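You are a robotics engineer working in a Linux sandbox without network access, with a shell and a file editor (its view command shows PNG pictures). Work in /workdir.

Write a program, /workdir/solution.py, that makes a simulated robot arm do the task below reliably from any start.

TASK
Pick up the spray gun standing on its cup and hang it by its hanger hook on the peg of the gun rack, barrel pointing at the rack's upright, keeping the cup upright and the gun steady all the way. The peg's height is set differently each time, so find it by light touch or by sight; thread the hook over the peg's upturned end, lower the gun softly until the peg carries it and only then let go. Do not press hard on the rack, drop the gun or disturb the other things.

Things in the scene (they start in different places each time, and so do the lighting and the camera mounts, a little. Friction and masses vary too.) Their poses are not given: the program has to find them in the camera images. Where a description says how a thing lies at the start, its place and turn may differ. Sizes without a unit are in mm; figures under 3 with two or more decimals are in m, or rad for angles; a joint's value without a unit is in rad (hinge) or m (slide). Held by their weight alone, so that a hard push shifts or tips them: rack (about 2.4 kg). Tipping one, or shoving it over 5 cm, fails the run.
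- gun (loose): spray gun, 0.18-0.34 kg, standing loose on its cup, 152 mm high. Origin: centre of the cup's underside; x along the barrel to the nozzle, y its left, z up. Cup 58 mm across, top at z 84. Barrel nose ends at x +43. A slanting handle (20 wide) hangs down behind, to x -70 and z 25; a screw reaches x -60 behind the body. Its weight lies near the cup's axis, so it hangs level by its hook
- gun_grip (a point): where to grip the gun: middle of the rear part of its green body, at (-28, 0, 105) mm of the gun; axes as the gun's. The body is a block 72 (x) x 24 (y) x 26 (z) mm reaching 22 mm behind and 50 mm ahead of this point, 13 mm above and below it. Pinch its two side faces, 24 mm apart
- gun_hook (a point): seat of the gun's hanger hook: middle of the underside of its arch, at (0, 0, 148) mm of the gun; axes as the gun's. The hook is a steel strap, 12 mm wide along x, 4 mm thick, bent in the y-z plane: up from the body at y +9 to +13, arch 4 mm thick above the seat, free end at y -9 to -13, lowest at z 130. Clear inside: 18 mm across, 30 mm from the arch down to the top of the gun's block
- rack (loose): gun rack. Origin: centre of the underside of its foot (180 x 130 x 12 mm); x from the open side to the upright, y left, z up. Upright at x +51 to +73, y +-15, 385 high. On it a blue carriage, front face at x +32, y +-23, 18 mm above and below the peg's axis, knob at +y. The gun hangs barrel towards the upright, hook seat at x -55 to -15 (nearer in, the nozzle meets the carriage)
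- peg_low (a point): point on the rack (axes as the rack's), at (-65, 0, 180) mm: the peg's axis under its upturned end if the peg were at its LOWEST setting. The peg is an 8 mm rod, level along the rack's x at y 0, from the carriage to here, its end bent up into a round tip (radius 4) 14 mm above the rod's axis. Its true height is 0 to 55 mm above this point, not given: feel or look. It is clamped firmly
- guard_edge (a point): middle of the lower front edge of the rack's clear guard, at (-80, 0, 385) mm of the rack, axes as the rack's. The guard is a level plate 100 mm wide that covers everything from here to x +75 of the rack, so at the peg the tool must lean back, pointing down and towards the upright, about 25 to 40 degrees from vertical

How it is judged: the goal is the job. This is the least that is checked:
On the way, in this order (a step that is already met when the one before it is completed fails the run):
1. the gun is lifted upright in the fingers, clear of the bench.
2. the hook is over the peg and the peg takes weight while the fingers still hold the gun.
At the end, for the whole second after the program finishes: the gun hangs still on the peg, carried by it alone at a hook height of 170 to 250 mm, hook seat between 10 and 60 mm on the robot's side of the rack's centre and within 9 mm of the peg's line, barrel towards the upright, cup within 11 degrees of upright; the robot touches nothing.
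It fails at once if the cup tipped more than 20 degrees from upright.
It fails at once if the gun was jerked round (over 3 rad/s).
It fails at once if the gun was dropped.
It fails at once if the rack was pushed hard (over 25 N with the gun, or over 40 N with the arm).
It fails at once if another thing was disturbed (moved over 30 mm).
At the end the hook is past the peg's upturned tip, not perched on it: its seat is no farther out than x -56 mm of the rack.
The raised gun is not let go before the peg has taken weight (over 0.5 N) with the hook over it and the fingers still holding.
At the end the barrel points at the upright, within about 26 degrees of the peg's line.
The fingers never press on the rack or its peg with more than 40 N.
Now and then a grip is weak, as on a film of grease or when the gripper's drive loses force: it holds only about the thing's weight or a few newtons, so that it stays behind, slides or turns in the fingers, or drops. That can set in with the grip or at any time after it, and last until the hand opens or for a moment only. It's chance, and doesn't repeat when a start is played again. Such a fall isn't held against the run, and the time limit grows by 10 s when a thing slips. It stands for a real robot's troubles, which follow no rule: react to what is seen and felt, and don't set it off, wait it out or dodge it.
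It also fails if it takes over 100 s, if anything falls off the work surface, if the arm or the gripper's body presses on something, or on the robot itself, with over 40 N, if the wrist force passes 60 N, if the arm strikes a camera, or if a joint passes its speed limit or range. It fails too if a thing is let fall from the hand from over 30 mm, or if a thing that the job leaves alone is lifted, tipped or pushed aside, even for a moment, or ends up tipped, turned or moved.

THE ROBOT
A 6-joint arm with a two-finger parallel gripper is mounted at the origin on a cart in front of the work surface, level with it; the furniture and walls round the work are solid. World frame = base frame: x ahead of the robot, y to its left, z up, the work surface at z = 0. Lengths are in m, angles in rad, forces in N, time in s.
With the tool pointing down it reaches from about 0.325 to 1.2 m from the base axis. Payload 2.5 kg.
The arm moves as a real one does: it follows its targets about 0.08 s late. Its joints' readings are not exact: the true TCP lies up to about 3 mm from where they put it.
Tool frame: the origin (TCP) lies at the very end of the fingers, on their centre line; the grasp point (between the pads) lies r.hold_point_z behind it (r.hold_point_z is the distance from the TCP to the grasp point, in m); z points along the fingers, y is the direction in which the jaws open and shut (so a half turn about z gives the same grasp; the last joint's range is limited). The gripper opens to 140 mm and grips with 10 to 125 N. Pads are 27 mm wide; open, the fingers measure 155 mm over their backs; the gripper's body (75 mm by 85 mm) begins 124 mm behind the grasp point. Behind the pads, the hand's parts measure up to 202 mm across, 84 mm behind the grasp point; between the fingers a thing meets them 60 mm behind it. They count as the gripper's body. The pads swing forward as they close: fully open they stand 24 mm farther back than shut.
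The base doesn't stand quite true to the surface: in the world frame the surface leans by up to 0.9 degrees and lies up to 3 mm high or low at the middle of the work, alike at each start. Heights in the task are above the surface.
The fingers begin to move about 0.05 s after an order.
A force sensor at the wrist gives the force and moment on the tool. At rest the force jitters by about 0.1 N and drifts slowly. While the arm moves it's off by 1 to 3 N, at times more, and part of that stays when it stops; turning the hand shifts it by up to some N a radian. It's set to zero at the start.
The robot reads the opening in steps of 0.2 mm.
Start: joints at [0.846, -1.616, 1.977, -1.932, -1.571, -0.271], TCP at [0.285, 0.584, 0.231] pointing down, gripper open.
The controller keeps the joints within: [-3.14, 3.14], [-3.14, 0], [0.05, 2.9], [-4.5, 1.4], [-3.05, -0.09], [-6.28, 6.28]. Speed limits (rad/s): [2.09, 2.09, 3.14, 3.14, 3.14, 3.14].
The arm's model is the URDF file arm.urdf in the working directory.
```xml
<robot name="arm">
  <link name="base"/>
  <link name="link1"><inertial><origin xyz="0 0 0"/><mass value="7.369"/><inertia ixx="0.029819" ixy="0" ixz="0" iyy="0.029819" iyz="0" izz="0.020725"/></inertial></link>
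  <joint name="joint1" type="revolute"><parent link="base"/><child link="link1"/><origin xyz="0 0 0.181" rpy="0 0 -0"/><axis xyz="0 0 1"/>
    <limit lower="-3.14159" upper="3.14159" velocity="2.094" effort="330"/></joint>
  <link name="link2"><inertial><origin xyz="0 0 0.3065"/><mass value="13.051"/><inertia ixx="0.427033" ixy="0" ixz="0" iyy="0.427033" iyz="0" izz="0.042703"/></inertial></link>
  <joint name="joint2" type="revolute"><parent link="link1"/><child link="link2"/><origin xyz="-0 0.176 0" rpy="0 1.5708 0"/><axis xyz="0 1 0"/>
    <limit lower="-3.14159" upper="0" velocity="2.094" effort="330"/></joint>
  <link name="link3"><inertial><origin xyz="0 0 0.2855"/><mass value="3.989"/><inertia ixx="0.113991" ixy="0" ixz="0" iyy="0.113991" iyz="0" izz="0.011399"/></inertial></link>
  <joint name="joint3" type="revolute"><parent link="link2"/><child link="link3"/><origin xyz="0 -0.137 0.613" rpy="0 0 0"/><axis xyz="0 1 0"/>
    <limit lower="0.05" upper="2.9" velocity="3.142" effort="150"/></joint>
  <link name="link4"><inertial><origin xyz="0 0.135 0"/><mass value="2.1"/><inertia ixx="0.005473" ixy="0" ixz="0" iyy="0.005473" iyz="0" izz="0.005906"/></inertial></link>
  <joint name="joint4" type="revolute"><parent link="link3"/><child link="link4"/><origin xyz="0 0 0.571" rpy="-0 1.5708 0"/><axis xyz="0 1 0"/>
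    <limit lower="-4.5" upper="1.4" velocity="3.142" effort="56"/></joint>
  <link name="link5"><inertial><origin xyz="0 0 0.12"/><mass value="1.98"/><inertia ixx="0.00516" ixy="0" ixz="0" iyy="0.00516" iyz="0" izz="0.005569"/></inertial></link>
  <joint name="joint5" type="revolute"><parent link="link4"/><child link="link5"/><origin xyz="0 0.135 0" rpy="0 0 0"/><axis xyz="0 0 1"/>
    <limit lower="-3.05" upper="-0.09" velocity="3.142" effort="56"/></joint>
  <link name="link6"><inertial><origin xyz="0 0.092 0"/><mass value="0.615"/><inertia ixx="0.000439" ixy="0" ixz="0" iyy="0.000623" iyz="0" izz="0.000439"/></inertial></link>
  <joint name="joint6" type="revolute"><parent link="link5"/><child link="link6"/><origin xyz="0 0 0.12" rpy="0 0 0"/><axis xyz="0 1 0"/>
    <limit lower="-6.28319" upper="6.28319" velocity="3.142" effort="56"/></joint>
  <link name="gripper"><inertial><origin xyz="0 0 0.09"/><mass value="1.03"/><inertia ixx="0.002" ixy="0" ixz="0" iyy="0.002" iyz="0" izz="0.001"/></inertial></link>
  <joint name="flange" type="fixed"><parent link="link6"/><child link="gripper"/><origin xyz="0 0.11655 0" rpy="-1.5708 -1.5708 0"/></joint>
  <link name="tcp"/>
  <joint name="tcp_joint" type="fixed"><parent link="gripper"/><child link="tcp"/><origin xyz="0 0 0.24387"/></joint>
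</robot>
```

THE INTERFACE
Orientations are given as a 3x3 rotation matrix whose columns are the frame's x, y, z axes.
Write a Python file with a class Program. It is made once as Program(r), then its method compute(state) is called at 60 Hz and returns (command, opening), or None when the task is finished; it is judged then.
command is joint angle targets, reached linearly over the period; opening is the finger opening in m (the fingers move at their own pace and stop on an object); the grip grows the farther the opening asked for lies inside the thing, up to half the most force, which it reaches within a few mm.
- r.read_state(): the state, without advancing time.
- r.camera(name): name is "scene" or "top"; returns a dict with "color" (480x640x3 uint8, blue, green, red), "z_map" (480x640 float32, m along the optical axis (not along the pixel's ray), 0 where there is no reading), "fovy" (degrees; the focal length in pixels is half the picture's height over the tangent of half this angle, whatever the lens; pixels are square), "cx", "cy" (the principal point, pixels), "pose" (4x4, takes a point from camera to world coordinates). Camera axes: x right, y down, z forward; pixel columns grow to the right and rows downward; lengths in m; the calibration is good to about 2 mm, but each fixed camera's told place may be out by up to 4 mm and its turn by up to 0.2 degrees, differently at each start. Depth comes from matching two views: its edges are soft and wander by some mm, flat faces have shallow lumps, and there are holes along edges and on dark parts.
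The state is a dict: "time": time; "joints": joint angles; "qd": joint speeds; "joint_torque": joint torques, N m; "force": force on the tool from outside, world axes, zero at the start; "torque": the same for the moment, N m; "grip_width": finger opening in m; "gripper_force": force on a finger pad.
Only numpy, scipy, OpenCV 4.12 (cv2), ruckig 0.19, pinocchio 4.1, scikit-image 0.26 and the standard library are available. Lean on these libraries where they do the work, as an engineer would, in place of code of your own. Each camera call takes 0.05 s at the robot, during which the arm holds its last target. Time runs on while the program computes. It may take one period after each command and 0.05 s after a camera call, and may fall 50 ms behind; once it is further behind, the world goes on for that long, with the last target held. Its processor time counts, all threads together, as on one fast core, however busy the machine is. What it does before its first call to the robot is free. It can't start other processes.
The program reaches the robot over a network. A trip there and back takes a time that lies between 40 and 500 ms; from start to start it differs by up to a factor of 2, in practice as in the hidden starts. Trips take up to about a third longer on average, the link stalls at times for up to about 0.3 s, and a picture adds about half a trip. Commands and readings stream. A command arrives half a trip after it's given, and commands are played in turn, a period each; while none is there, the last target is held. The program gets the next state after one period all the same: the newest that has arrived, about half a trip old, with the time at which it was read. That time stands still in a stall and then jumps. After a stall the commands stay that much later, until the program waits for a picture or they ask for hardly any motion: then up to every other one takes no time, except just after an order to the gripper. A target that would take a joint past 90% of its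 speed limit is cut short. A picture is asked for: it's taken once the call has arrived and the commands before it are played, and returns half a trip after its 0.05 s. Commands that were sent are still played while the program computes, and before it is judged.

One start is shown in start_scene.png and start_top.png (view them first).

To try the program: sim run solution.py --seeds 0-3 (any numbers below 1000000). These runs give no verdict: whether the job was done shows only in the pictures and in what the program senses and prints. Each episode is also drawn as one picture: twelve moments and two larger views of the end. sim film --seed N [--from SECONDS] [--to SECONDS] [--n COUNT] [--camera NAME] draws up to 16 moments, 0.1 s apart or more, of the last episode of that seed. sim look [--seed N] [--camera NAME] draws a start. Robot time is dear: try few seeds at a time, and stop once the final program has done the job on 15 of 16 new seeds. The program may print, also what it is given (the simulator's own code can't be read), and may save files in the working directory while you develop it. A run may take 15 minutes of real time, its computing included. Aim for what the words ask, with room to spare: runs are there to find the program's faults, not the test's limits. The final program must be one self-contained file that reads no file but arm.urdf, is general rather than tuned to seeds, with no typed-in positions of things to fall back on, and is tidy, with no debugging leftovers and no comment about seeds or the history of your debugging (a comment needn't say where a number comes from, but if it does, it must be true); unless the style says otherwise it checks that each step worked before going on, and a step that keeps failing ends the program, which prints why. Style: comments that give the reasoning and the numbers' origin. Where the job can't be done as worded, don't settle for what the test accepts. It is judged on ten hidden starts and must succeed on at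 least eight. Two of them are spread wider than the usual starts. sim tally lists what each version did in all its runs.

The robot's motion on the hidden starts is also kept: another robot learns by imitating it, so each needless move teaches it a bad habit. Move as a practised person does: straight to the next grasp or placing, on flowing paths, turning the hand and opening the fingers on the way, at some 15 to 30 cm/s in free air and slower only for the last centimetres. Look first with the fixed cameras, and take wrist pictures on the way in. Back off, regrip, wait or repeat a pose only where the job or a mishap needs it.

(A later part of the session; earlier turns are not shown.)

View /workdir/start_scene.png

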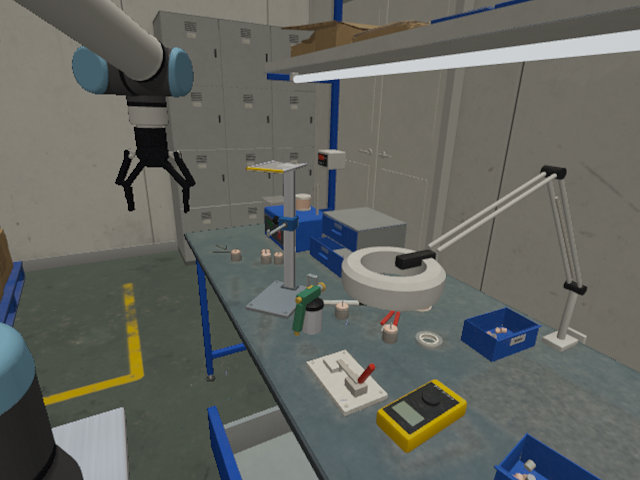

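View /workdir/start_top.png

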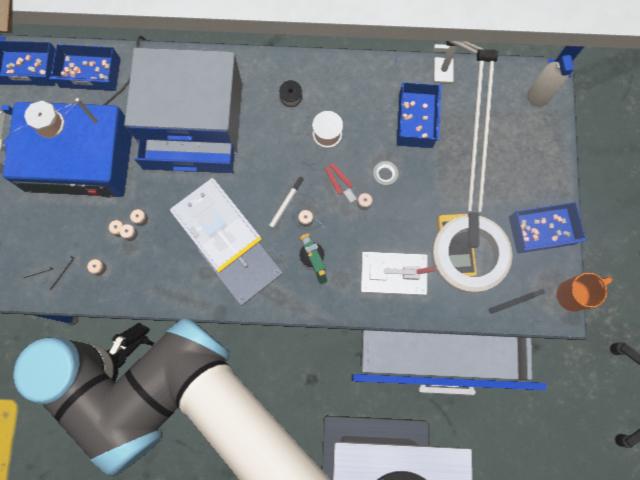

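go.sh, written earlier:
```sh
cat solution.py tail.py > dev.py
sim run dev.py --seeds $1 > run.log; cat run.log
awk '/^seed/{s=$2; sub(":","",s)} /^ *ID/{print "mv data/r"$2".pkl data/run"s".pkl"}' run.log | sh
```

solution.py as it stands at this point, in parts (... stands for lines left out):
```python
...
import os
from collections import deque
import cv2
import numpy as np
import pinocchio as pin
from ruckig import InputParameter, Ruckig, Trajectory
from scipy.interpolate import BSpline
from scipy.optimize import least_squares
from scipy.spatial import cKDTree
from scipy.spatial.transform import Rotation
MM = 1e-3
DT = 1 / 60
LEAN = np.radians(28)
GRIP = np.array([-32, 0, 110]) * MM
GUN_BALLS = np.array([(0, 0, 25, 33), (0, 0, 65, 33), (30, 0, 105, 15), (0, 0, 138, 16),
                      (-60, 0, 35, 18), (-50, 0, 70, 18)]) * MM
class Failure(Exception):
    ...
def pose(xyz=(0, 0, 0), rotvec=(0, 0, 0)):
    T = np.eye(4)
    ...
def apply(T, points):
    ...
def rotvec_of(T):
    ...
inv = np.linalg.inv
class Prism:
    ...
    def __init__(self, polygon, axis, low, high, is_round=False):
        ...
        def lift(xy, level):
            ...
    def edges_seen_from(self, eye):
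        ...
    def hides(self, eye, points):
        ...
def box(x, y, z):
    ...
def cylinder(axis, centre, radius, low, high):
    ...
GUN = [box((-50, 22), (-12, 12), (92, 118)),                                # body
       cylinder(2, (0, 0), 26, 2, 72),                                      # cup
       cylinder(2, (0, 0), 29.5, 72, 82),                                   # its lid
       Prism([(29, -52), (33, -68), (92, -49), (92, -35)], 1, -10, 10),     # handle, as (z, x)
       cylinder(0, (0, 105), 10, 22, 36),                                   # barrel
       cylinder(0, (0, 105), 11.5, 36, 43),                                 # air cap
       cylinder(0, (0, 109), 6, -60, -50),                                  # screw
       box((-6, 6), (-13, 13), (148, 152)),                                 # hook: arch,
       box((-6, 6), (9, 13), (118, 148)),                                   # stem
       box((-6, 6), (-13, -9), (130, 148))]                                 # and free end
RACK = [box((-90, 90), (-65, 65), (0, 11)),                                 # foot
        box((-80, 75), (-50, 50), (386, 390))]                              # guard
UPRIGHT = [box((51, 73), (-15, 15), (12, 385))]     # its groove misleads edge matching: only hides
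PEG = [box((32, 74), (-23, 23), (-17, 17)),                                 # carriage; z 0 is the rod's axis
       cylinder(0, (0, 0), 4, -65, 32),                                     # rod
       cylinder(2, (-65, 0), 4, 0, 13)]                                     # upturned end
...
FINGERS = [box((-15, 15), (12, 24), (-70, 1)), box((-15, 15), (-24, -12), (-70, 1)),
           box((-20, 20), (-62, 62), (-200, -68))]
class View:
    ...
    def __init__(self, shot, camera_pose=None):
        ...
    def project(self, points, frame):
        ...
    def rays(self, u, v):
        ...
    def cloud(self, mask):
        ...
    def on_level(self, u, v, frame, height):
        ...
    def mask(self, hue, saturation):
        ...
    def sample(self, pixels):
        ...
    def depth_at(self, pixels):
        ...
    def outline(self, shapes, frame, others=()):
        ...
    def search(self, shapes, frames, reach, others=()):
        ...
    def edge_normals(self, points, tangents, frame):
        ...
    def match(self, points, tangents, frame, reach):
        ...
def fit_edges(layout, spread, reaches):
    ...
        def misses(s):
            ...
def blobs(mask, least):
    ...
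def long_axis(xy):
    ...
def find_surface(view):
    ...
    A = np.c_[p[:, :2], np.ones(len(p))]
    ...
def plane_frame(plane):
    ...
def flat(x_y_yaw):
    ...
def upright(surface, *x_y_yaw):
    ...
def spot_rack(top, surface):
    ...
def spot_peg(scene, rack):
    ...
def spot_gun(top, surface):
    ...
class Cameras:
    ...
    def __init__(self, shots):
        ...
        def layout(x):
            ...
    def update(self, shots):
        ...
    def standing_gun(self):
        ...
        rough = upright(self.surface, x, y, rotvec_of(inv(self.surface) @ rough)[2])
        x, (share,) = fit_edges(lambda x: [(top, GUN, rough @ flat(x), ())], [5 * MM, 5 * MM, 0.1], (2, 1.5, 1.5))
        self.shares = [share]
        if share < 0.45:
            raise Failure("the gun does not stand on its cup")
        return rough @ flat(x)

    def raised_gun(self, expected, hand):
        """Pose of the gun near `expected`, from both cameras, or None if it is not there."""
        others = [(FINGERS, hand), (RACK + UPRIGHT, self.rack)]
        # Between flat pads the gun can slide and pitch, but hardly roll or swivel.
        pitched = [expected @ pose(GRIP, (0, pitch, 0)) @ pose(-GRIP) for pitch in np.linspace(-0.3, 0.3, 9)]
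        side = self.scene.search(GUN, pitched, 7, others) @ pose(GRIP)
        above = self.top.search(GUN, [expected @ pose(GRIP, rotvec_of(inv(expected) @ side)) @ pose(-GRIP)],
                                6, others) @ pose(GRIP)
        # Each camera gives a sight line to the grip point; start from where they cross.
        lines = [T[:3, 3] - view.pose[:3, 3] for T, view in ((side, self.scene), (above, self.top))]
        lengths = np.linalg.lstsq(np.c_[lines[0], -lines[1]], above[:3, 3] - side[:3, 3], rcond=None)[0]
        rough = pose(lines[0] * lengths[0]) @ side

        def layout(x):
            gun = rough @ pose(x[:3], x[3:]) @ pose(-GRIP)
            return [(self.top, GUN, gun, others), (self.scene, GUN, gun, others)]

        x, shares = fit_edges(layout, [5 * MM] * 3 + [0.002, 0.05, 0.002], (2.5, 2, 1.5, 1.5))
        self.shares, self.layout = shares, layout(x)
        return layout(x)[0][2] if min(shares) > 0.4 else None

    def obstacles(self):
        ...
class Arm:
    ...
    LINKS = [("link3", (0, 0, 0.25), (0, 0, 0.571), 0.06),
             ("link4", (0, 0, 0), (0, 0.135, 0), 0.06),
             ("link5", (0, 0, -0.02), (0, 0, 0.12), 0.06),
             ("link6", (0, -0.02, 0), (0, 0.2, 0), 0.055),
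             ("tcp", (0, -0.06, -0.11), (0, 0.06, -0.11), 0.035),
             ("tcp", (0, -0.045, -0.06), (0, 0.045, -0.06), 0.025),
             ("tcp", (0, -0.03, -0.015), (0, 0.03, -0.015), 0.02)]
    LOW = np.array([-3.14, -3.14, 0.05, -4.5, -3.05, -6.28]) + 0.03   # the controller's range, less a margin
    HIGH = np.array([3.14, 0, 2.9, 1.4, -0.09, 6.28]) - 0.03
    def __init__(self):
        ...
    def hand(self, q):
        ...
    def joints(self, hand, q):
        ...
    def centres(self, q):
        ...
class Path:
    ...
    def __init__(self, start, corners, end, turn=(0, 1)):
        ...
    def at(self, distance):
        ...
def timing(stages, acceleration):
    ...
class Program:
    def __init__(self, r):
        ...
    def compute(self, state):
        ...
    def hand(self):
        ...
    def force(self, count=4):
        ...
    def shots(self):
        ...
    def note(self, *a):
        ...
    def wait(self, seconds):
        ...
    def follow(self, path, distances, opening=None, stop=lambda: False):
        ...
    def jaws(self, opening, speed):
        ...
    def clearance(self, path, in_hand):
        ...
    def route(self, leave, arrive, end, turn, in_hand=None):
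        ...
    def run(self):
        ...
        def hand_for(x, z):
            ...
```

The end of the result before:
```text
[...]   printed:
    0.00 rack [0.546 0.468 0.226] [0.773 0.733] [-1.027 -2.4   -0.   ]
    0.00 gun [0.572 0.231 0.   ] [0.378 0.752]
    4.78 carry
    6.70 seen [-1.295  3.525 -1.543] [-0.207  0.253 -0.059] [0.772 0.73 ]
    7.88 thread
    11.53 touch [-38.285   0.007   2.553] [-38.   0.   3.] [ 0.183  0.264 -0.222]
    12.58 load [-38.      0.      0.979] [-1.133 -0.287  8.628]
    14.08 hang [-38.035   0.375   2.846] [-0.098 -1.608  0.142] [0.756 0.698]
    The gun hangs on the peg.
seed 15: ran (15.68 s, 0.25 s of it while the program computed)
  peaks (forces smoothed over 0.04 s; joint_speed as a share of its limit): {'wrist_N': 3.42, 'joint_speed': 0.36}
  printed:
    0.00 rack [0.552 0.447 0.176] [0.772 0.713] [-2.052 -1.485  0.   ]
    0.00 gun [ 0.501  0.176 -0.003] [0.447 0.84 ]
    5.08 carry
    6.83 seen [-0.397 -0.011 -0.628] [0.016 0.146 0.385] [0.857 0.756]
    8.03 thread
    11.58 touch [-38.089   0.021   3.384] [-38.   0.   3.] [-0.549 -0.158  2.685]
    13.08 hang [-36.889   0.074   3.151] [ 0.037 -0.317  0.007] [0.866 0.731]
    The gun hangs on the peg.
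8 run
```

```bash
cd /workdir; cat >> tail.py <<'E'

_Dev=Program
class Program(_Dev):
    def __init__(s,r):
        super().__init__(r);s.mode=open('/workdir/mode.txt').read().strip();s.n0=None;s.k=0;s.over=False
    def note(s,*a):
        super().note(*a)
        if a[0]=='carry' and s.n0 is None: s.n0=s.k
        if a[0]=='thread' and s.mode=='T' and not s.over: s.nt=s.k
        if a[0]=='seen' and s.mode in('C','H') and not s.over:
            s.over=True;s.in_hand=s.in_hand@pose((0,.008,0) if s.mode=='C' else (0,0,.009))
    def run(s):
        yield from super().run()
        if s.mode in('S','C','B'):
            for k in range(4):
                s.cameras.update(s.shots());g=s.cameras.raised_gun(s.cameras.peg @ pose((HANG_X, 0, REST_Z) - SEAT), s.hand)
                d=inv(s.cameras.peg)@g;s.note('after',d[:3,3]*1e3,np.degrees(rotvec_of(d)))
    def compute(s,st):
        s.k+=1;n=-1 if s.n0 is None else s.k-s.n0;st=dict(st);op=None
        if s.mode=='A' and 0<=n<75:
            st.update(gripper_force=61.,grip_width=.0217);op=.027 if n<50 else None
        if s.mode=='B' and n>85 and not s.over:
            st['gripper_force']=min(st['gripper_force'],10.);s.over=s.opening>.024
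        if s.mode=='D' and 60<=n<120:
            st.update(gripper_force=61.,grip_width=.0217);op=.02385 if n<85 else None
        if s.mode=='F' and 45<=n<70: op=.028
        o=super().compute(st)
        return o if o is None or op is None else (o[0],op)
E
F="route|grasps|approach|close|retreat|open$|drawn| ID|look$|printed"; for m in A:20 B:21 C:22 D:23 H:24; do echo ${m%:*} > mode.txt; echo == $m; bash go.sh ${m#*:} | grep -vE "$F"; done
```

```text
== A:20
seed 20: ran (20.41 s, 0.09 s of it while the program computed)
  peaks (forces smoothed over 0.04 s; joint_speed as a share of its limit): {'wrist_N': 4.71, 'joint_speed': 0.35}
    0.00 rack [0.567 0.389 0.218] [0.778 0.765] [ 0.367  3.093 -0.   ]
    0.00 gun [0.577 0.204 0.003] [0.45  0.817]
    4.25 carry
    Mishap: the grip gave way while carrying
    7.54 gun [0.577 0.204 0.003] [0.393 0.829]
    10.81 carry
    12.43 seen [-0.623  1.002 -1.229] [ 0.101  0.38  -0.674] [0.823 0.728]
    13.27 thread
    16.66 touch [-38.034   0.043   3.751] [-38.   0.   3.] [-0.048  0.117  2.661]
    18.17 hang [-37.735  -0.926   3.431] [ 1.149 -0.431  0.04 ] [0.764 0.672]
    The gun hangs on the peg.
1 run
== B:21
seed 21: ran (34.06 s, 0.1 s of it while the program computed)
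  peaks (forces smoothed over 0.04 s; joint_speed as a share of its limit): {'wrist_N': 11.31, 'joint_speed': 0.32}
    0.00 rack [0.615 0.37  0.216] [0.674 0.876] [-2.038 -2.208  0.   ]
    0.00 gun [0.585 0.197 0.005] [0.429 0.82 ]
    4.43 carry
    5.95 seen [ 0.555  1.702 -0.447] [-0.077  0.615  0.261] [0.787 0.758]
    6.88 thread
    6.88 knock [-129.182    2.      19.915] [0. 0. 0.]
    The hook did not come to rest on the peg.
    Mishap: the grip gave way at the rack
    8.86 set down [ 0.362 -0.219 -2.182]
    17.03 gun [0.587 0.197 0.005] [0.453 0.817]
    19.77 carry
    21.30 seen [ 0.811  1.916 -3.631] [0.067 4.657 0.307] [0.75  0.782]
    22.57 seen [ 0.154 -0.027  0.02 ] [-0.026 -0.222  0.071] [0.806 0.753]
    23.49 thread
    26.86 touch [-38.022   0.027   3.948] [-38.      0.      3.001] [-0.451 -0.02   2.837]
    28.36 hang [-36.565  -0.232   3.741] [ 0.214 -0.1   -0.106] [0.776 0.67 ]
    The gun hangs on the peg.
    28.36 after [ -36.384    0.29  -144.239] [ 0.172 -0.087 -0.065]
    28.36 after [ -36.34     0.298 -144.325] [ 0.162 -0.138 -0.044]
    28.36 after [ -36.263    0.313 -144.196] [ 0.203 -0.181 -0.094]
    28.36 after [ -36.338    0.366 -144.125] [ 0.27  -0.256 -0.103]
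1 run
== C:22
seed 22: ran (17.41 s, 0.13 s of it while the program computed)
  peaks (forces smoothed over 0.04 s; joint_speed as a share of its limit): {'wrist_N': 9.09, 'joint_speed': 0.39}
    0.00 rack [0.581 0.418 0.176] [0.611 0.784] [-1.752  0.597  0.   ]
    0.00 gun [ 0.511  0.244 -0.004] [0.491 0.878]
    4.07 carry
    5.32 seen [ 0.251  1.636 -3.5  ] [-0.255  3.107  0.059] [0.856 0.688]
    6.76 seen [-0.12  -8.168  0.825] [ 0.013 -0.027 -0.01 ] [0.791 0.667]
    7.58 thread
    10.78 touch [-37.963   0.003   4.723] [-38.      0.      3.118] [-0.597 -0.113  4.004]
    12.29 hang [-37.335  -0.849   4.911] [ 0.398 -1.239 -0.008] [0.863 0.71 ]
    The gun hangs on the peg.
    12.29 after [ -34.259    0.265 -142.94 ] [ 0.404 -1.208  0.029]
    12.29 after [ -34.658    0.163 -143.143] [ 0.386 -1.024 -0.004]
    12.29 after [ -34.465    0.126 -142.913] [ 0.368 -1.144  0.009]
    12.29 after [ -34.702    0.141 -143.102] [ 0.386 -1.017  0.006]
1 run
== D:23
seed 23: ran (18.33 s, 0.1 s of it while the program computed)
  peaks (forces smoothed over 0.04 s; joint_speed as a share of its limit): {'wrist_N': 5.6, 'joint_speed': 0.31}
    0.00 rack [0.594 0.419 0.218] [0.75  0.715] [-0.794  2.76   0.   ]
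    0.00 gun [0.653 0.291 0.001] [0.37  0.779]
    4.88 carry
    Mishap: the gun is not to be seen in the fingers
    9.91 set down [-0.471 -0.366 -2.565]
    Stopped: the gun is not to be seen standing on its cup
1 run
== H:24
seed 24: ran (19.71 s)
  peaks (forces smoothed over 0.04 s; joint_speed as a share of its limit): {'wrist_N': 7.83, 'joint_speed': 0.24}
    0.00 rack [0.534 0.439 0.219] [0.7  0.68] [0.031 0.365 0.   ]
    0.00 gun [ 0.598  0.289 -0.007] [0.385 0.851]
    4.22 carry
    6.12 seen [ 0.665  3.156 -2.066] [0.33  0.526 0.128] [0.779 0.661]
    6.99 thread
    8.48 knock [-72.059   0.021  20.827] [-5.117 -2.059  5.399]
    The hook did not come to rest on the peg.
    10.44 seen [-0.211 -0.036 -8.829] [ 0.018 -0.033  0.237] [0.796 0.713]
    11.73 seen [ 0.226 -0.142 -0.047] [0.003 0.095 0.083] [0.801 0.705]
    12.60 thread
    15.99 touch [-38.038   0.007   3.584] [-38.      0.      3.001] [-0.947 -0.334  2.937]
    17.49 hang [-37.515   0.219   4.295] [ 0.08  -0.837 -0.035] [0.791 0.694]
    The gun hangs on the peg.
1 run
```

```bash
cd /workdir; python3 insp.py 23 21 22; sim film --seed 23 --from 5.6 --to 8.0 --n 12
```

View /workdir/pics/z.png

View /workdir/pics/p.png

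```text
23 [np.float64(0.544), np.float64(0.32592592592592595)] 0.0875750070000001
[-53.068  -1.826   0.862] [-0.12  16.73  -0.011]
21 [np.float64(0.7868020304568528), np.float64(0.7584269662921348)] 0.07019508900000004
[-0.63   1.698 -0.784] [-0.077  0.616  0.262]
22 [np.float64(0.8556149732620321), np.float64(0.6822916666666666)] 0.07372719100000014
[-5.753  1.17  -5.077] [-0.258  3.105  0.058]
picture: /workdir/pics/part_2_23.png
```

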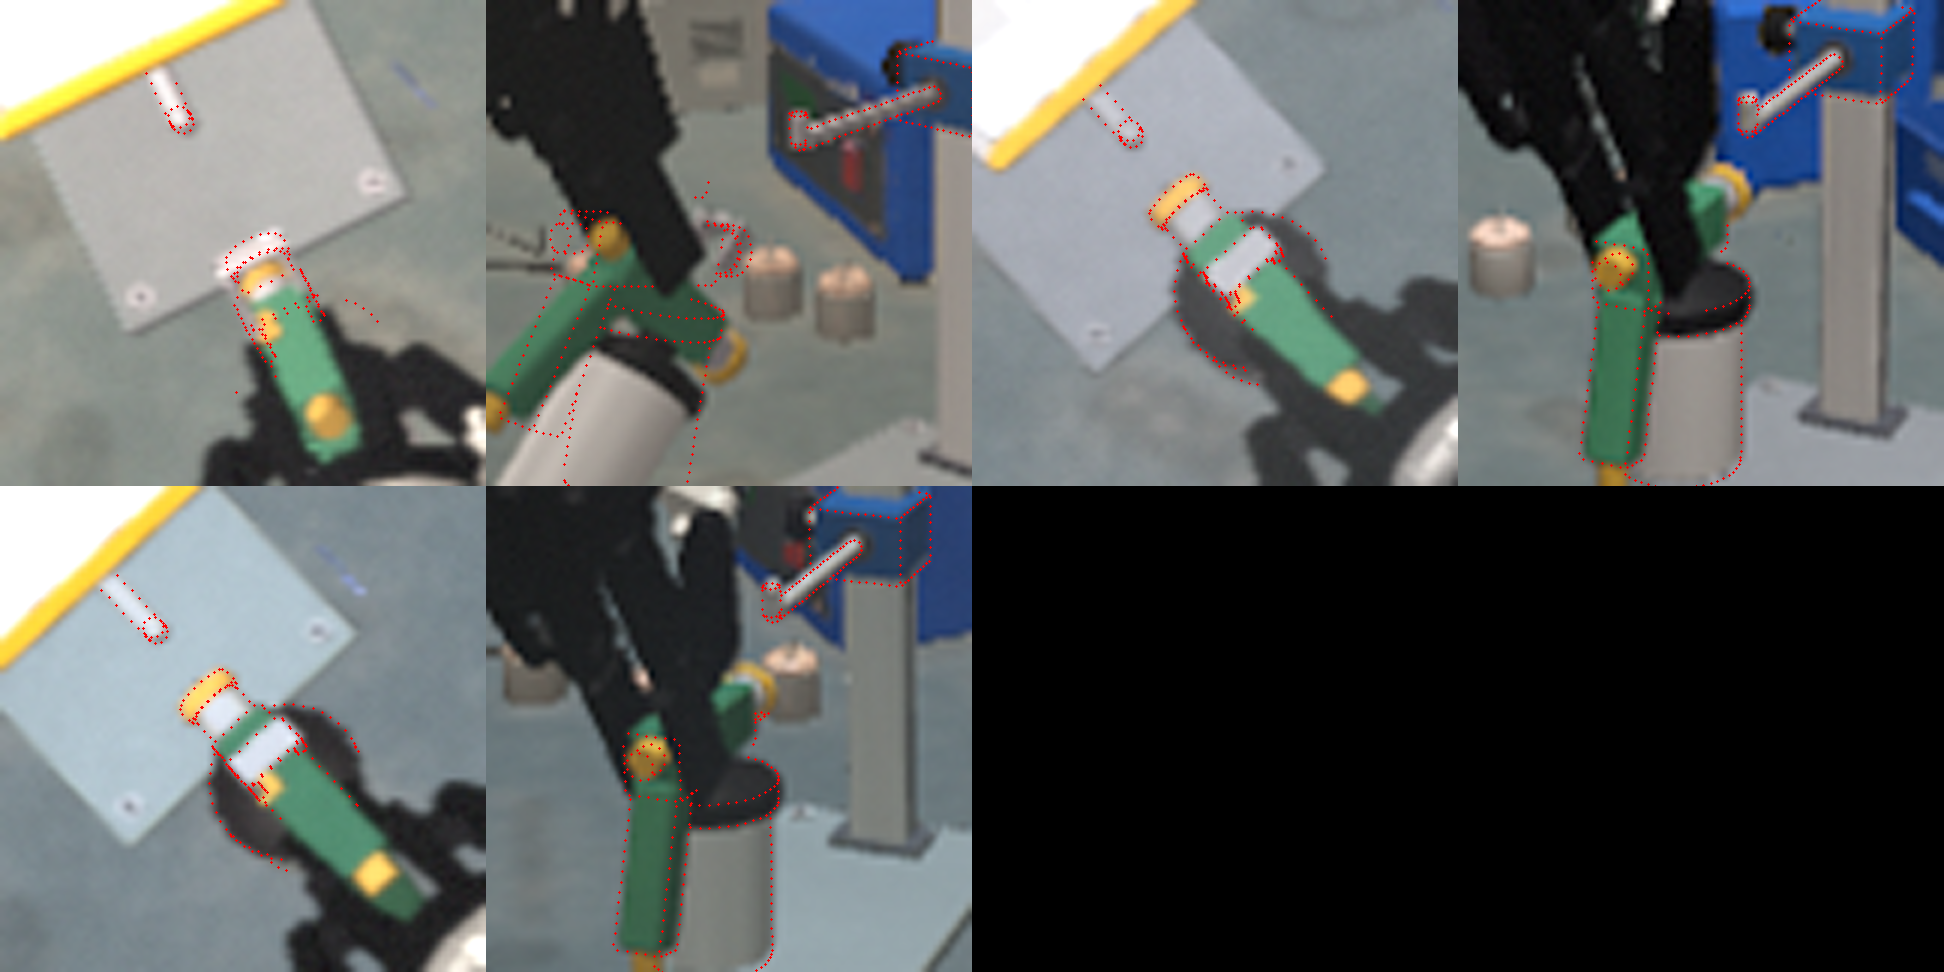

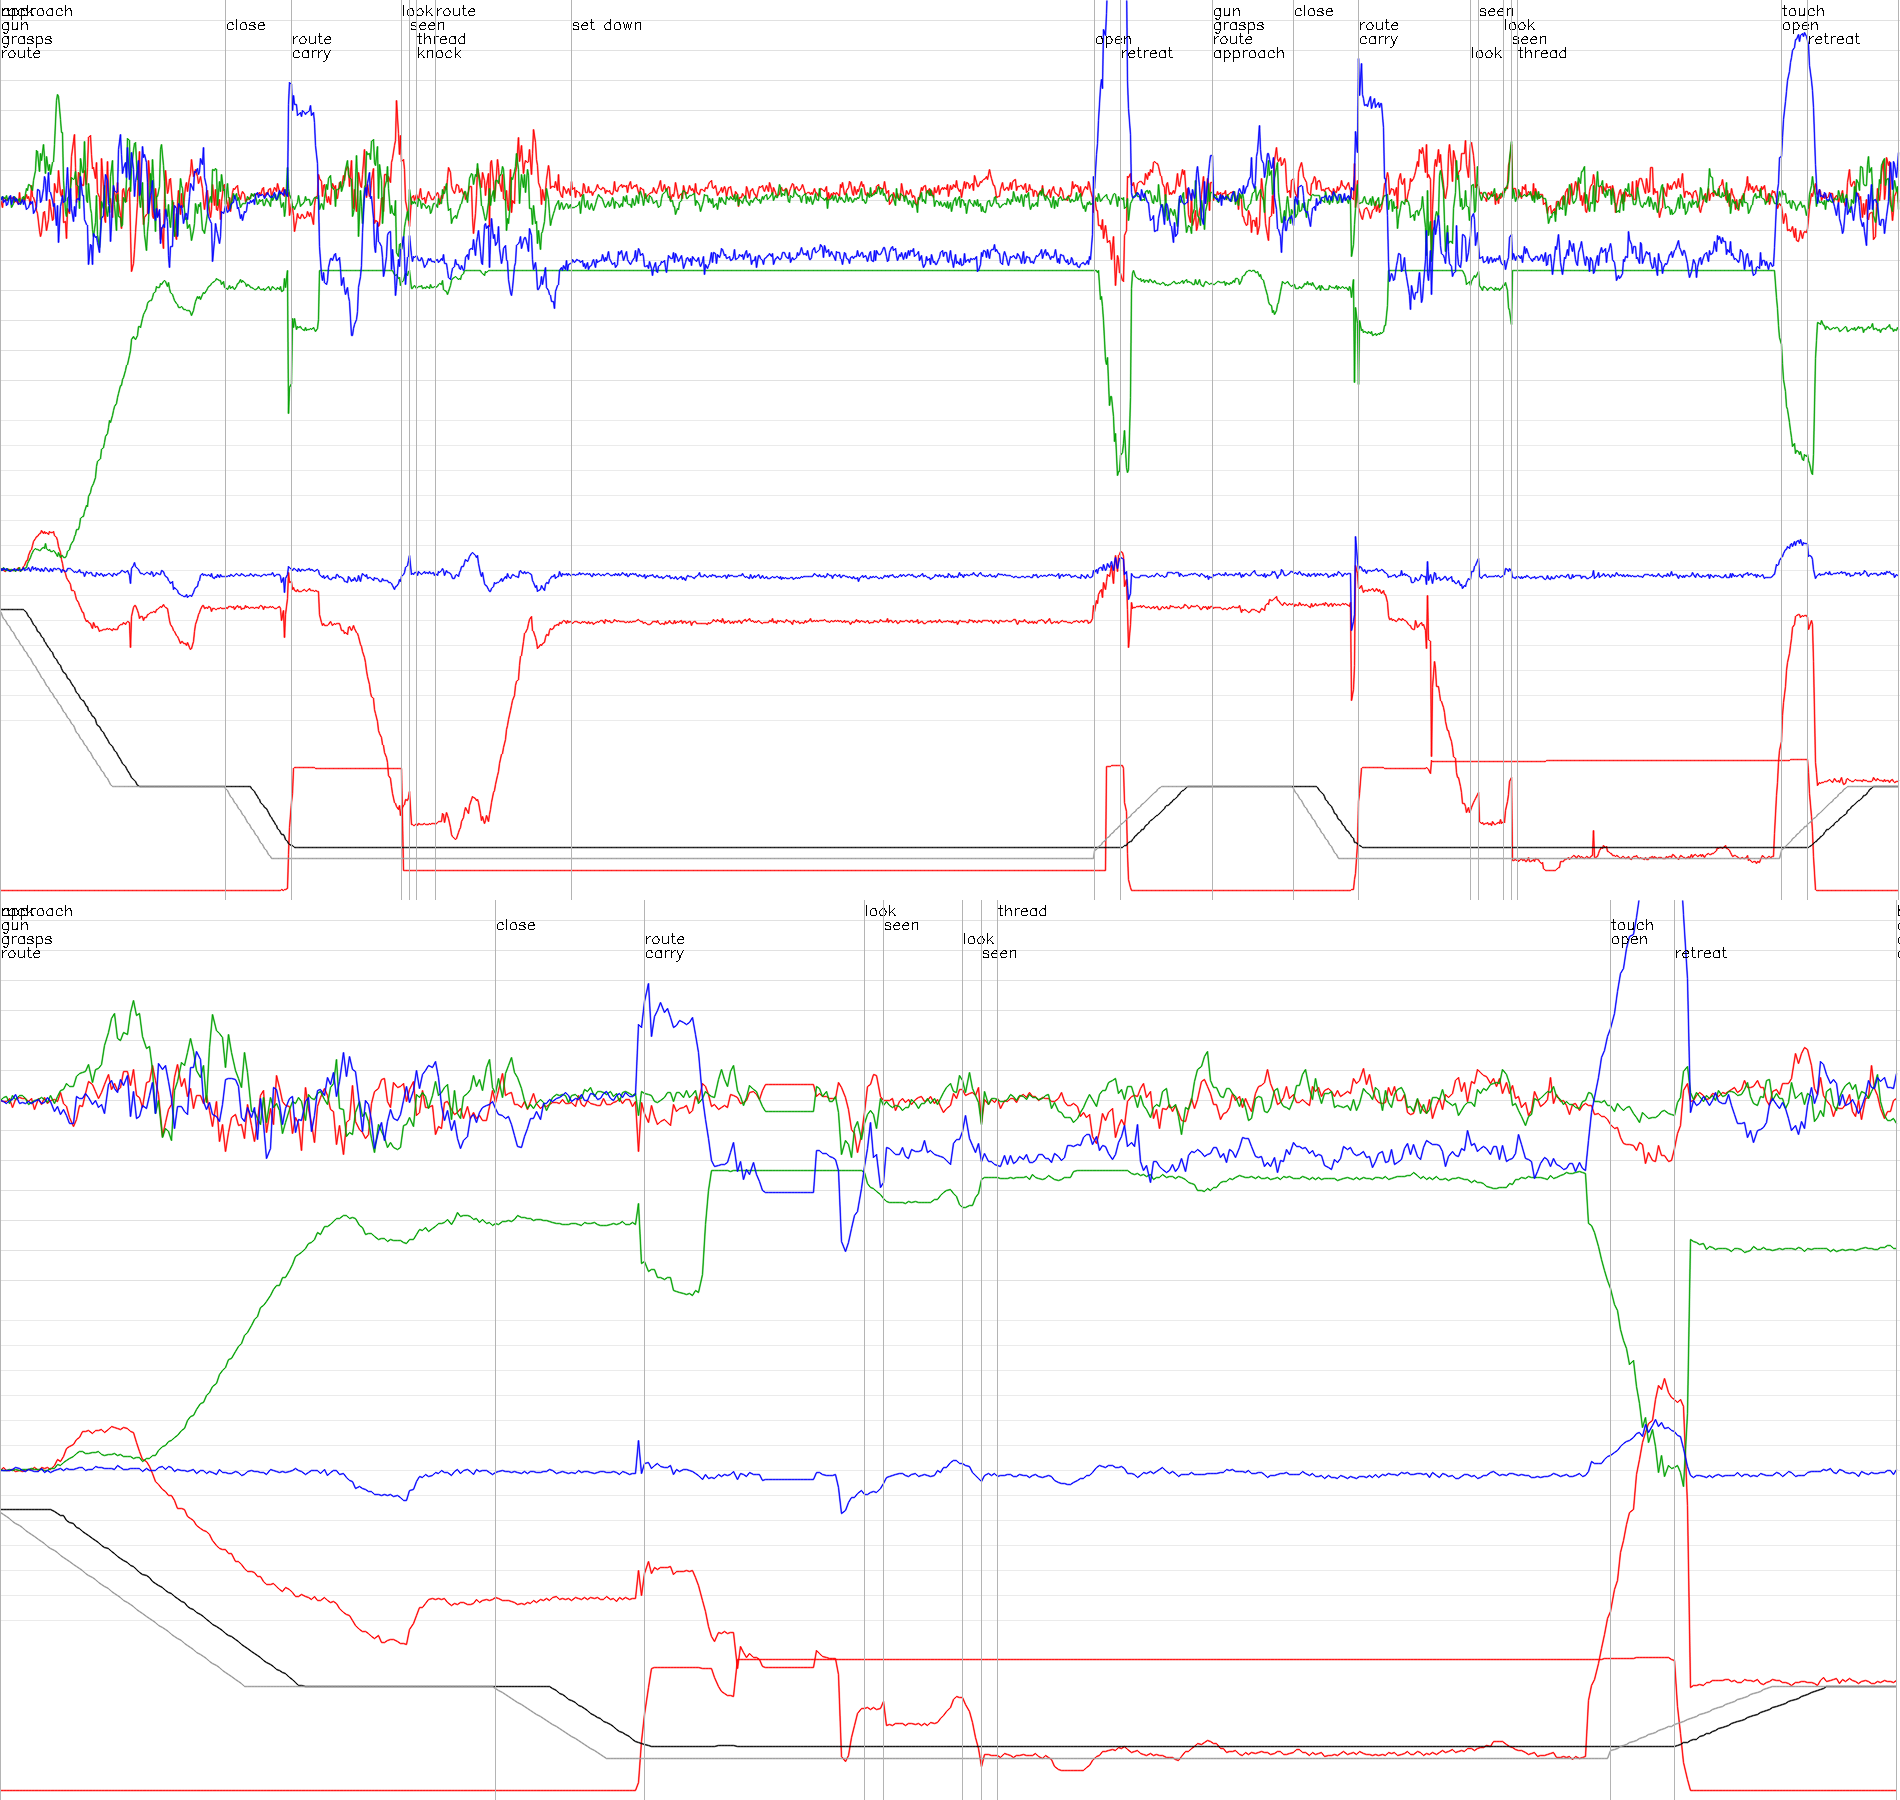

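```bash
cd /workdir; python3 - <<'E'
import pickle,numpy as np,glob
for f in sorted(glob.glob('data/run*.pkl')):
    log,notes,pics=pickle.load(open(f,'rb'))
    t=[i for i,a in notes if a[0]=='thread'];e=[i for i,a in notes if a[0]=='touch'];c=[i for i,a in notes if a[0]=='carry']
    if not e: continue
    g=np.array([l[0]['gripper_force'] for l in log]);print(f,g[t[-1]:e[-1]].min().round(2),g[t[-1]:e[-1]].max().round(2),'carry',g[c[-1]+8:t[-1]].min().round(1),g[c[-1]+8:t[-1]].max().round(1))
E
python3 - <<'E'
s=open('/workdir/work.py').read()
def rep(a,b):
    global s
    assert s.count(a)==1,(s.count(a),a);s=s.replace(a,b)
def between(a,b,new):
    global s
    i=s.index(a);j=s.index(b,i);s=s[:i]+new+s[j:]
between("# The pads' middle goes","SEAT =","""# The pads' middle goes 5 mm above the task's grip point: on the point itself the leaning pads'
# lower corner (23 mm below their middle) would scrape the cup's lid.
GRIP = np.array([-28, 0, 110]) * MM
""")
between('    def raised_gun(','        above = expected','''    def raised_gun(self, expected, hand):
        """Pose of the gun near `expected`, from both cameras, or None if it is not there."""
        # Between flat pads the gun can slide and pitch (nose down, by its weight), but hardly
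        # roll or swivel. Large pitches are tried only if the small ones do not fit.
        for pitch in np.radians([0, 20, 40]):
            gun = self.fit_raised(expected @ pose(GRIP, (0, pitch, 0)) @ pose(-GRIP), hand)
            if gun is not None:
                return gun
        return None

    def fit_raised(self, expected, hand):
        others = [(FINGERS, hand), (RACK + UPRIGHT, self.rack)]
        pitched = [expected @ pose(GRIP, (0, pitch, 0)) @ pose(-GRIP) for pitch in np.radians(np.linspace(-10, 10, 7))]
        side = self.scene.search(GUN, pitched, 8, others) @ pose(GRIP)
''')
rep("return layout(x)[0][2] if np.mean(shares) > GOOD_FIT else None","return layout(x)[0][2] if np.mean(shares) > GOOD_FIT and min(shares) > 0.8 * GOOD_FIT else None")
between('        def failing():','        # Line up before','''        def slipped():
            return self.is_weak() or abs(self.state["gripper_force"] - grip) > GRIP_CHANGE

''')
rep('''        rest = self.force()

        def load():''','''        rest, grip = self.force(), self.state["gripper_force"]

        def load():''')
between('        if (yield from self.follow(path, 0.07','        yield from self.wait_until(lambda: load()','''        if (yield from self.follow(path, 0.07, zones, stop=lambda: bumped() or slipped())):
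            # After a slip the hook's place is unknown. With the tip already at the hook, the peg
            # is the nearest safe place: go on level and feel all the way down. Else look again.
            x, _, z = self.seat(self.q)
            self.note("stop", x, z, self.seat(self.state["joints"]) * 1e3, load(), bumped()) #DEV
            if -80 * MM < x < HANG_X - 2 * MM and not bumped():
                yield from self.follow(Path(self.hand, [], self.hand_for(HANG_X, z)), 0.03, stop=bumped)
            if not bumped():
                yield from self.settle()
            if not past_tip():
                return False
''')
rep("TRIES = 4\n","GRIP_CHANGE = 1.5    # N: a pad's force keeps within 0.5 while the gun sits still; slips moved it 3 or more\nTRIES = 4\n")
rep('''            raise Mishap("the hand met''','''            yield from self.let_go()
            raise Mishap("the hand met''')
rep('''        if self.opening == SHUT and not self.is_empty():
            yield from self.set_down()
        yield from self.let_go()
''','''        if self.opening == SHUT:
            if not self.is_empty():
                yield from self.set_down()
            yield from self.let_go()
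''')
rep("end = pose((0, 0, -5 * MM)) @ self.stand","end = pose((0, 0, -7 * MM)) @ self.stand")
rep("np.linalg.norm(away) < 7 * MM","np.linalg.norm(away) < 9 * MM")
rep('''            grasps.append((min(self.room([grasp])[0], 0.02), grasp))
''','''            self.in_hand = inv(grasp) @ self.stand
            gaps = self.room([grasp, self.hand_for(LOOK_X, THREAD_Z)])
            grasps.append((min(*gaps, 0.02), grasp))
''')
rep('''        return max(grasps, key=lambda g: g[0])[1]
''','''        grasp = max(grasps, key=lambda g: g[0])[1]
        self.in_hand = inv(grasp) @ self.stand
        return grasp
''')
rep('''        grasp = self.choose_grasp()
        self.in_hand = inv(grasp) @ self.stand
''','''        grasp = self.choose_grasp()
''')
open('/workdir/work.py','w').write(s)
E
cat > wide.py <<'E'
# kinematic dry run with gun and rack moved to wider places
import pickle,time
exec(open('work.py').read())
np.set_printoptions(suppress=True,precision=3,linewidth=200)
d=pickle.load(open('data/s2.pkl','rb'));C=Cameras([d['top'],d['scene']]);g0=C.standing_gun();A=Arm()
P=C.obstacles(g0,A.centres(d['st']['joints'])).data;l=apply(inv(C.rack),P);P=P[~((abs(l[:,0])<.12)&(abs(l[:,1])<.1))]
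P=P[~((P[:,2]<.05)&(P[:,1]>.1))]
rng=np.random.default_rng(0);n=0;res=[]
while n<150:
    R=upright(C.surface,rng.uniform(.5,.68),rng.uniform(.28,.53),rng.uniform(.2,1.));G=upright(C.surface,rng.uniform(.45,.75),rng.uniform(.09,.36),rng.uniform(-.5,1.1))
    l=(inv(R)@G)[:3,3]
    if l[1]>-.125: continue
    n+=1;C.rack=R;C.height=rng.uniform(.18,.235)
    T=cKDTree(np.vstack([P]+[apply(f,s.points) for sh,f in((RACK+UPRIGHT,R),(PEG,C.peg)) for s in sh]))
    class Rb: hold_point_z=.0188
    class Q(Program):
        def note(s,*a): s.N.append(a)
        def run(s):
            s.N=[];s.cameras=C;s.obstacles=T;s.stand=G
            yield from s.pick();yield from s.carry();s.ok=min(s.room([s.hand_for(HANG_X,THREAD_Z)]))
    p=Q(Rb());p.ok=None;st=dict(d['st']);k=0
    while (o:=p.compute(st)) is not None:
        k+=1;st=dict(st,time=st['time']+DT,joints=o[0],grip_width=max(o[1],.022),gripper_force=60.*(o[1]<.02))
    r=[a[2] for a in p.N if a[0]=='route']
    res.append(k/60)
    if p.ok is None or min(r)<.012: print('rack',R[:2,3],rotvec_of(R)[2].round(2),'gun',G[:2,3],rotvec_of(G)[2].round(2),np.array(r),np.array(p.N[0][1]),p.ok)
print(np.percentile(res,[50,90,100]))
E
OMP_NUM_THREADS=1 python3 wide.py; python3 insp.py 23
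```

```text
data/run1.pkl 60.93 60.96 carry 60.9 61.0
data/run10.pkl 60.92 60.99 carry 60.9 61.0
data/run11.pkl 60.95 61.12 carry 60.9 61.1
data/run12.pkl 60.98 61.35 carry 60.9 61.1
data/run13.pkl 60.99 61.08 carry 60.9 61.0
data/run14.pkl 60.97 60.98 carry 60.9 61.2
data/run15.pkl 60.93 61.19 carry 60.9 61.2
data/run2.pkl 63.12 63.26 carry 55.8 63.2
data/run20.pkl 60.95 61.21 carry 60.9 61.0
data/run21.pkl 64.5 64.71 carry 58.1 65.0
data/run22.pkl 65.24 65.57 carry 47.0 65.2
data/run24.pkl 61.05 61.18 carry 61.0 62.1
data/run3.pkl 60.93 61.06 carry 60.9 61.2
data/run4.pkl 60.74 60.76 carry 60.7 60.9
data/run5.pkl 60.92 61.03 carry 60.9 61.2
data/run6.pkl 60.95 61.09 carry 60.9 61.0
data/run7.pkl 60.93 61.05 carry 60.9 61.2
data/run8.pkl 60.93 61.23 carry 60.9 61.2
data/run9.pkl 60.91 61.13 carry 60.9 61.2
Stopped: there is no free way for the arm
rack [0.609 0.462] 0.63 gun [0.731 0.31 ] -0.5 [-0.039] [-0.043 -0.053 -0.037 -0.052] None
Stopped: there is no free way for the arm
rack [0.505 0.311] 0.74 gun [0.644 0.256] 0.11 [-0.023] [-0.046 -0.028 -0.012 -0.047] None
rack [0.541 0.436] 0.27 gun [0.7   0.303] -0.12 [-0.003 -0.002] [-0.009 -0.021 -0.015 -0.002] -0.0084436339223656
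rack [0.575 0.464] 0.77 gun [0.73  0.121] 0.67 [ 0.016 -0.015] [ 0.012 -0.008 -0.028  0.016] -0.008443688898716467
rack [0.675 0.502] 0.86 gun [0.594 0.153] 0.78 [0.027 0.007] [0.02  0.016 0.012 0.02 ] -0.007062555977766522
rack [0.548 0.415] 0.55 gun [0.729 0.101] 0.67 [0.012 0.   ] [-0.001 -0.025 -0.044  0.012] -0.008443716850652025
rack [0.535 0.424] 0.68 gun [0.739 0.11 ] 0.3 [ 0.026 -0.015] [0.016 0.02  0.017 0.014] -0.004127464454791261
rack [0.532 0.377] 0.25 gun [0.668 0.114] 0.13 [ 0.03  -0.015] [0.02 0.02 0.02 0.02] -0.007062557746523996
Stopped: there is no free way for the arm
rack [0.628 0.395] 0.61 gun [0.687 0.115] 0.43 [ 0.022 -0.016] [0.02  0.012 0.005 0.02 ] None
rack [0.587 0.483] 0.68 gun [0.647 0.337] -0.4 [0.002 0.001] [-0.007  0.006  0.002 -0.014] -0.004127493680790226
rack [0.513 0.399] 0.54 gun [0.577 0.248] -0.3 [0.005 0.008] [ 0.002  0.02   0.019 -0.007] -0.004127878752501719
rack [0.623 0.486] 0.92 gun [0.625 0.101] 0.64 [-0.004 -0.01 ] [-0.01  -0.02  -0.019 -0.004] -0.008443662886066957
rack [0.666 0.318] 0.67 gun [0.659 0.127] 0.0 [ 0.03  -0.003] [0.02 0.02 0.02 0.02] -0.007062692010122527
rack [0.546 0.298] 0.21 gun [0.624 0.142] 1.06 [-0.003 -0.003] [-0.015 -0.037 -0.048 -0.003] -0.008443725313622117
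rack [0.651 0.469] 0.75 gun [0.724 0.312] -0.21 [0.012 0.023] [0.017 0.02  0.02  0.009] -0.004127488029487935
Stopped: there is no free way for the arm
rack [0.531 0.424] 0.63 gun [0.652 0.295] -0.32 [-0.027] [-0.049 -0.035 -0.016 -0.051] None
rack [0.552 0.337] 0.76 gun [0.659 0.143] 1.05 [0.005 0.005] [-0.008 -0.034 -0.05   0.005] -0.008443627477385921
rack [0.602 0.526] 0.54 gun [0.703 0.112] 0.9 [ 0.002 -0.011] [-0.011 -0.036 -0.044  0.002] -0.008443631209340413
rack [0.523 0.301] 0.46 gun [0.728 0.218] 0.93 [0.011 0.013] [ 0.005 -0.008 -0.011  0.013] -0.008443627469093974
rack [0.624 0.369] 0.93 gun [0.675 0.164] 1.0 [0.029 0.006] [ 0.017 -0.009 -0.03   0.02 ] -0.00844377395803873
rack [0.533 0.34 ] 0.79 gun [0.608 0.215] -0.14 [-0.005  0.003] [ 0.004  0.006  0.003 -0.005] -0.0041274644559511076
rack [0.648 0.323] 0.88 gun [0.717 0.11 ] -0.48 [0.019 0.   ] [0.02  0.02  0.02  0.018] -0.00706274046678031
rack [0.664 0.516] 0.84 gun [0.487 0.124] 0.49 [0.03  0.011] [0.02 0.02 0.02 0.02] -0.007062552446662828
rack [0.569 0.323] 0.81 gun [0.706 0.126] 0.33 [ 0.03  -0.003] [0.02 0.02 0.02 0.02] -0.0070625420994837144
rack [0.536 0.289] 0.99 gun [0.695 0.123] 0.86 [ 0.006 -0.007] [-0.006 -0.032 -0.051  0.006] -0.0084443942906181
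rack [0.545 0.473] 0.81 gun [0.704 0.127] 0.7 [ 0.02  -0.014] [ 0.008 -0.014 -0.029  0.02 ] -0.008443723784218982
rack [0.559 0.464] 0.88 gun [0.547 0.132] 1.09 [-0.001 -0.001] [-0.008 -0.019 -0.018 -0.001] -0.008443748061932124
rack [0.648 0.441] 0.37 gun [0.489 0.124] 0.95 [0.03 0.01] [0.02 0.02 0.02 0.02] -0.007062545091392446
Stopped: there is no free way for the arm
rack [0.644 0.488] 0.81 gun [0.523 0.097] 0.55 [ 0.03  -0.023] [0.02 0.02 0.02 0.02] None
rack [0.532 0.399] 0.67 gun [0.681 0.344] 0.38 [-0.001 -0.006] [-0.018 -0.008  0.013 -0.019] -0.003835551791217577
rack [0.634 0.413] 0.86 gun [0.619 0.123] 0.53 [ 0.026 -0.003] [0.02 0.02 0.02 0.02] -0.007062648159861257
rack [0.628 0.366] 0.72 gun [0.731 0.275] 0.09 [-0.006 -0.006] [-0.013  0.01   0.005 -0.025] -0.004127876425511642
Stopped: there is no free way for the arm
rack [0.562 0.453] 0.99 gun [0.661 0.335] -0.48 [-0.031] [-0.041 -0.039 -0.03  -0.037] None
Stopped: there is no free way for the arm
rack [0.677 0.469] 0.68 gun [0.612 0.093] 0.75 [-0.022] [-0.027 -0.038 -0.032 -0.019] None
rack [0.519 0.417] 0.5 gun [0.632 0.095] -0.24 [ 0.03  -0.007] [0.02 0.02 0.02 0.02] -0.007062648699400761
Stopped: there is no free way for the arm
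rack [0.5   0.502] 0.47 gun [0.635 0.343] -0.4 [-0.035] [-0.036 -0.046 -0.025 -0.026] None
Stopped: there is no free way for the arm
rack [0.595 0.443] 0.83 gun [0.538 0.105] -0.12 [ 0.03  -0.018] [0.02 0.02 0.02 0.02] None
rack [0.513 0.367] 0.65 gun [0.743 0.302] 0.27 [-0.011 -0.011] [-0.018 -0.013 -0.008 -0.022] -0.0038355470112256644
Stopped: there is no free way for the arm
rack [0.525 0.479] 0.32 gun [0.552 0.094] 0.99 [-0.024] [-0.024 -0.024 -1.    -0.021] None
rack [0.636 0.414] 0.74 gun [0.663 0.146] 0.98 [0.01 0.01] [-0.002 -0.028 -0.047  0.01 ] -0.008443677338263043
Stopped: there is no free way for the arm
rack [0.525 0.3  ] 0.57 gun [0.543 0.091] 0.33 [ 0.03  -0.032] [0.02 0.02 0.02 0.02] None
rack [0.525 0.482] 0.47 gun [0.618 0.105] 0.38 [ 0.029 -0.013] [0.02 0.02 0.02 0.02] -0.007062552517794397
rack [0.607 0.506] 0.53 gun [0.681 0.359] -0.37 [0.007 0.007] [-0.018  0.002  0.007 -0.028] -0.003835526831853165
rack [0.675 0.346] 0.73 gun [0.678 0.13 ] 0.89 [ 0.004 -0.002] [-0.008 -0.033 -0.052  0.004] -0.008443698873834317
rack [0.67  0.442] 0.49 gun [0.626 0.133] 1.09 [-0.011 -0.011] [-0.023 -0.046 -0.05  -0.011] -0.00844363300481192
rack [0.535 0.524] 0.66 gun [0.489 0.091] 0.15 [ 0.03  -0.006] [ 0.02  0.02 -1.    0.02] -0.0070625590564251
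Stopped: there is no free way for the arm
rack [0.596 0.45 ] 0.32 gun [0.545 0.104] 1.09 [-0.023] [-0.028 -0.031 -0.03  -0.021] None
Stopped: there is no free way for the arm
rack [0.622 0.351] 0.31 gun [0.508 0.094] 0.6 [ 0.03  -0.019] [0.02 0.02 0.02 0.02] None
rack [0.599 0.435] 0.85 gun [0.624 0.144] 1.05 [0. 0.] [-0.012 -0.034 -0.049  0.   ] -0.008443725881149711
rack [0.544 0.474] 0.44 gun [0.724 0.141] 0.93 [ 0.02  -0.015] [ 0.012 -0.002 -0.028  0.02 ] -0.008443636559609936
rack [0.553 0.526] 0.24 gun [0.701 0.134] 0.33 [0.03  0.006] [0.02 0.02 0.02 0.02] -0.007062544597202503
rack [0.55  0.401] 0.53 gun [0.529 0.11 ] 1.06 [-0.005 -0.014] [-0.007 -0.007 -0.006 -0.004] -0.008443727212505765
rack [0.56 0.49] 0.59 gun [0.701 0.135] -0.27 [0.03  0.006] [0.02 0.02 0.02 0.02] -0.007062558522061311
Stopped: there is no free way for the arm
rack [0.584 0.466] 0.56 gun [0.64  0.092] 0.72 [-0.022] [-0.03  -0.045 -0.05  -0.019] None
rack [0.563 0.489] 0.58 gun [0.483 0.099] 0.34 [0.03  0.002] [ 0.02  0.02 -1.    0.02] -0.007062556978919686
rack [0.595 0.306] 0.89 gun [0.664 0.13 ] -0.32 [ 0.023 -0.001] [0.018 0.02  0.02  0.013] -0.004128204821740637
rack [0.574 0.341] 0.38 gun [0.638 0.122] -0.16 [0.03  0.001] [0.02 0.02 0.02 0.02] -0.007062660524487993
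[5.642 6.233 6.733]
23 [np.float64(0.7815126050420168), np.float64(0.6176470588235294)] 0.205468883
[-96.352   1.305  -1.23 ] [ 0.288 48.6   -0.114]
```

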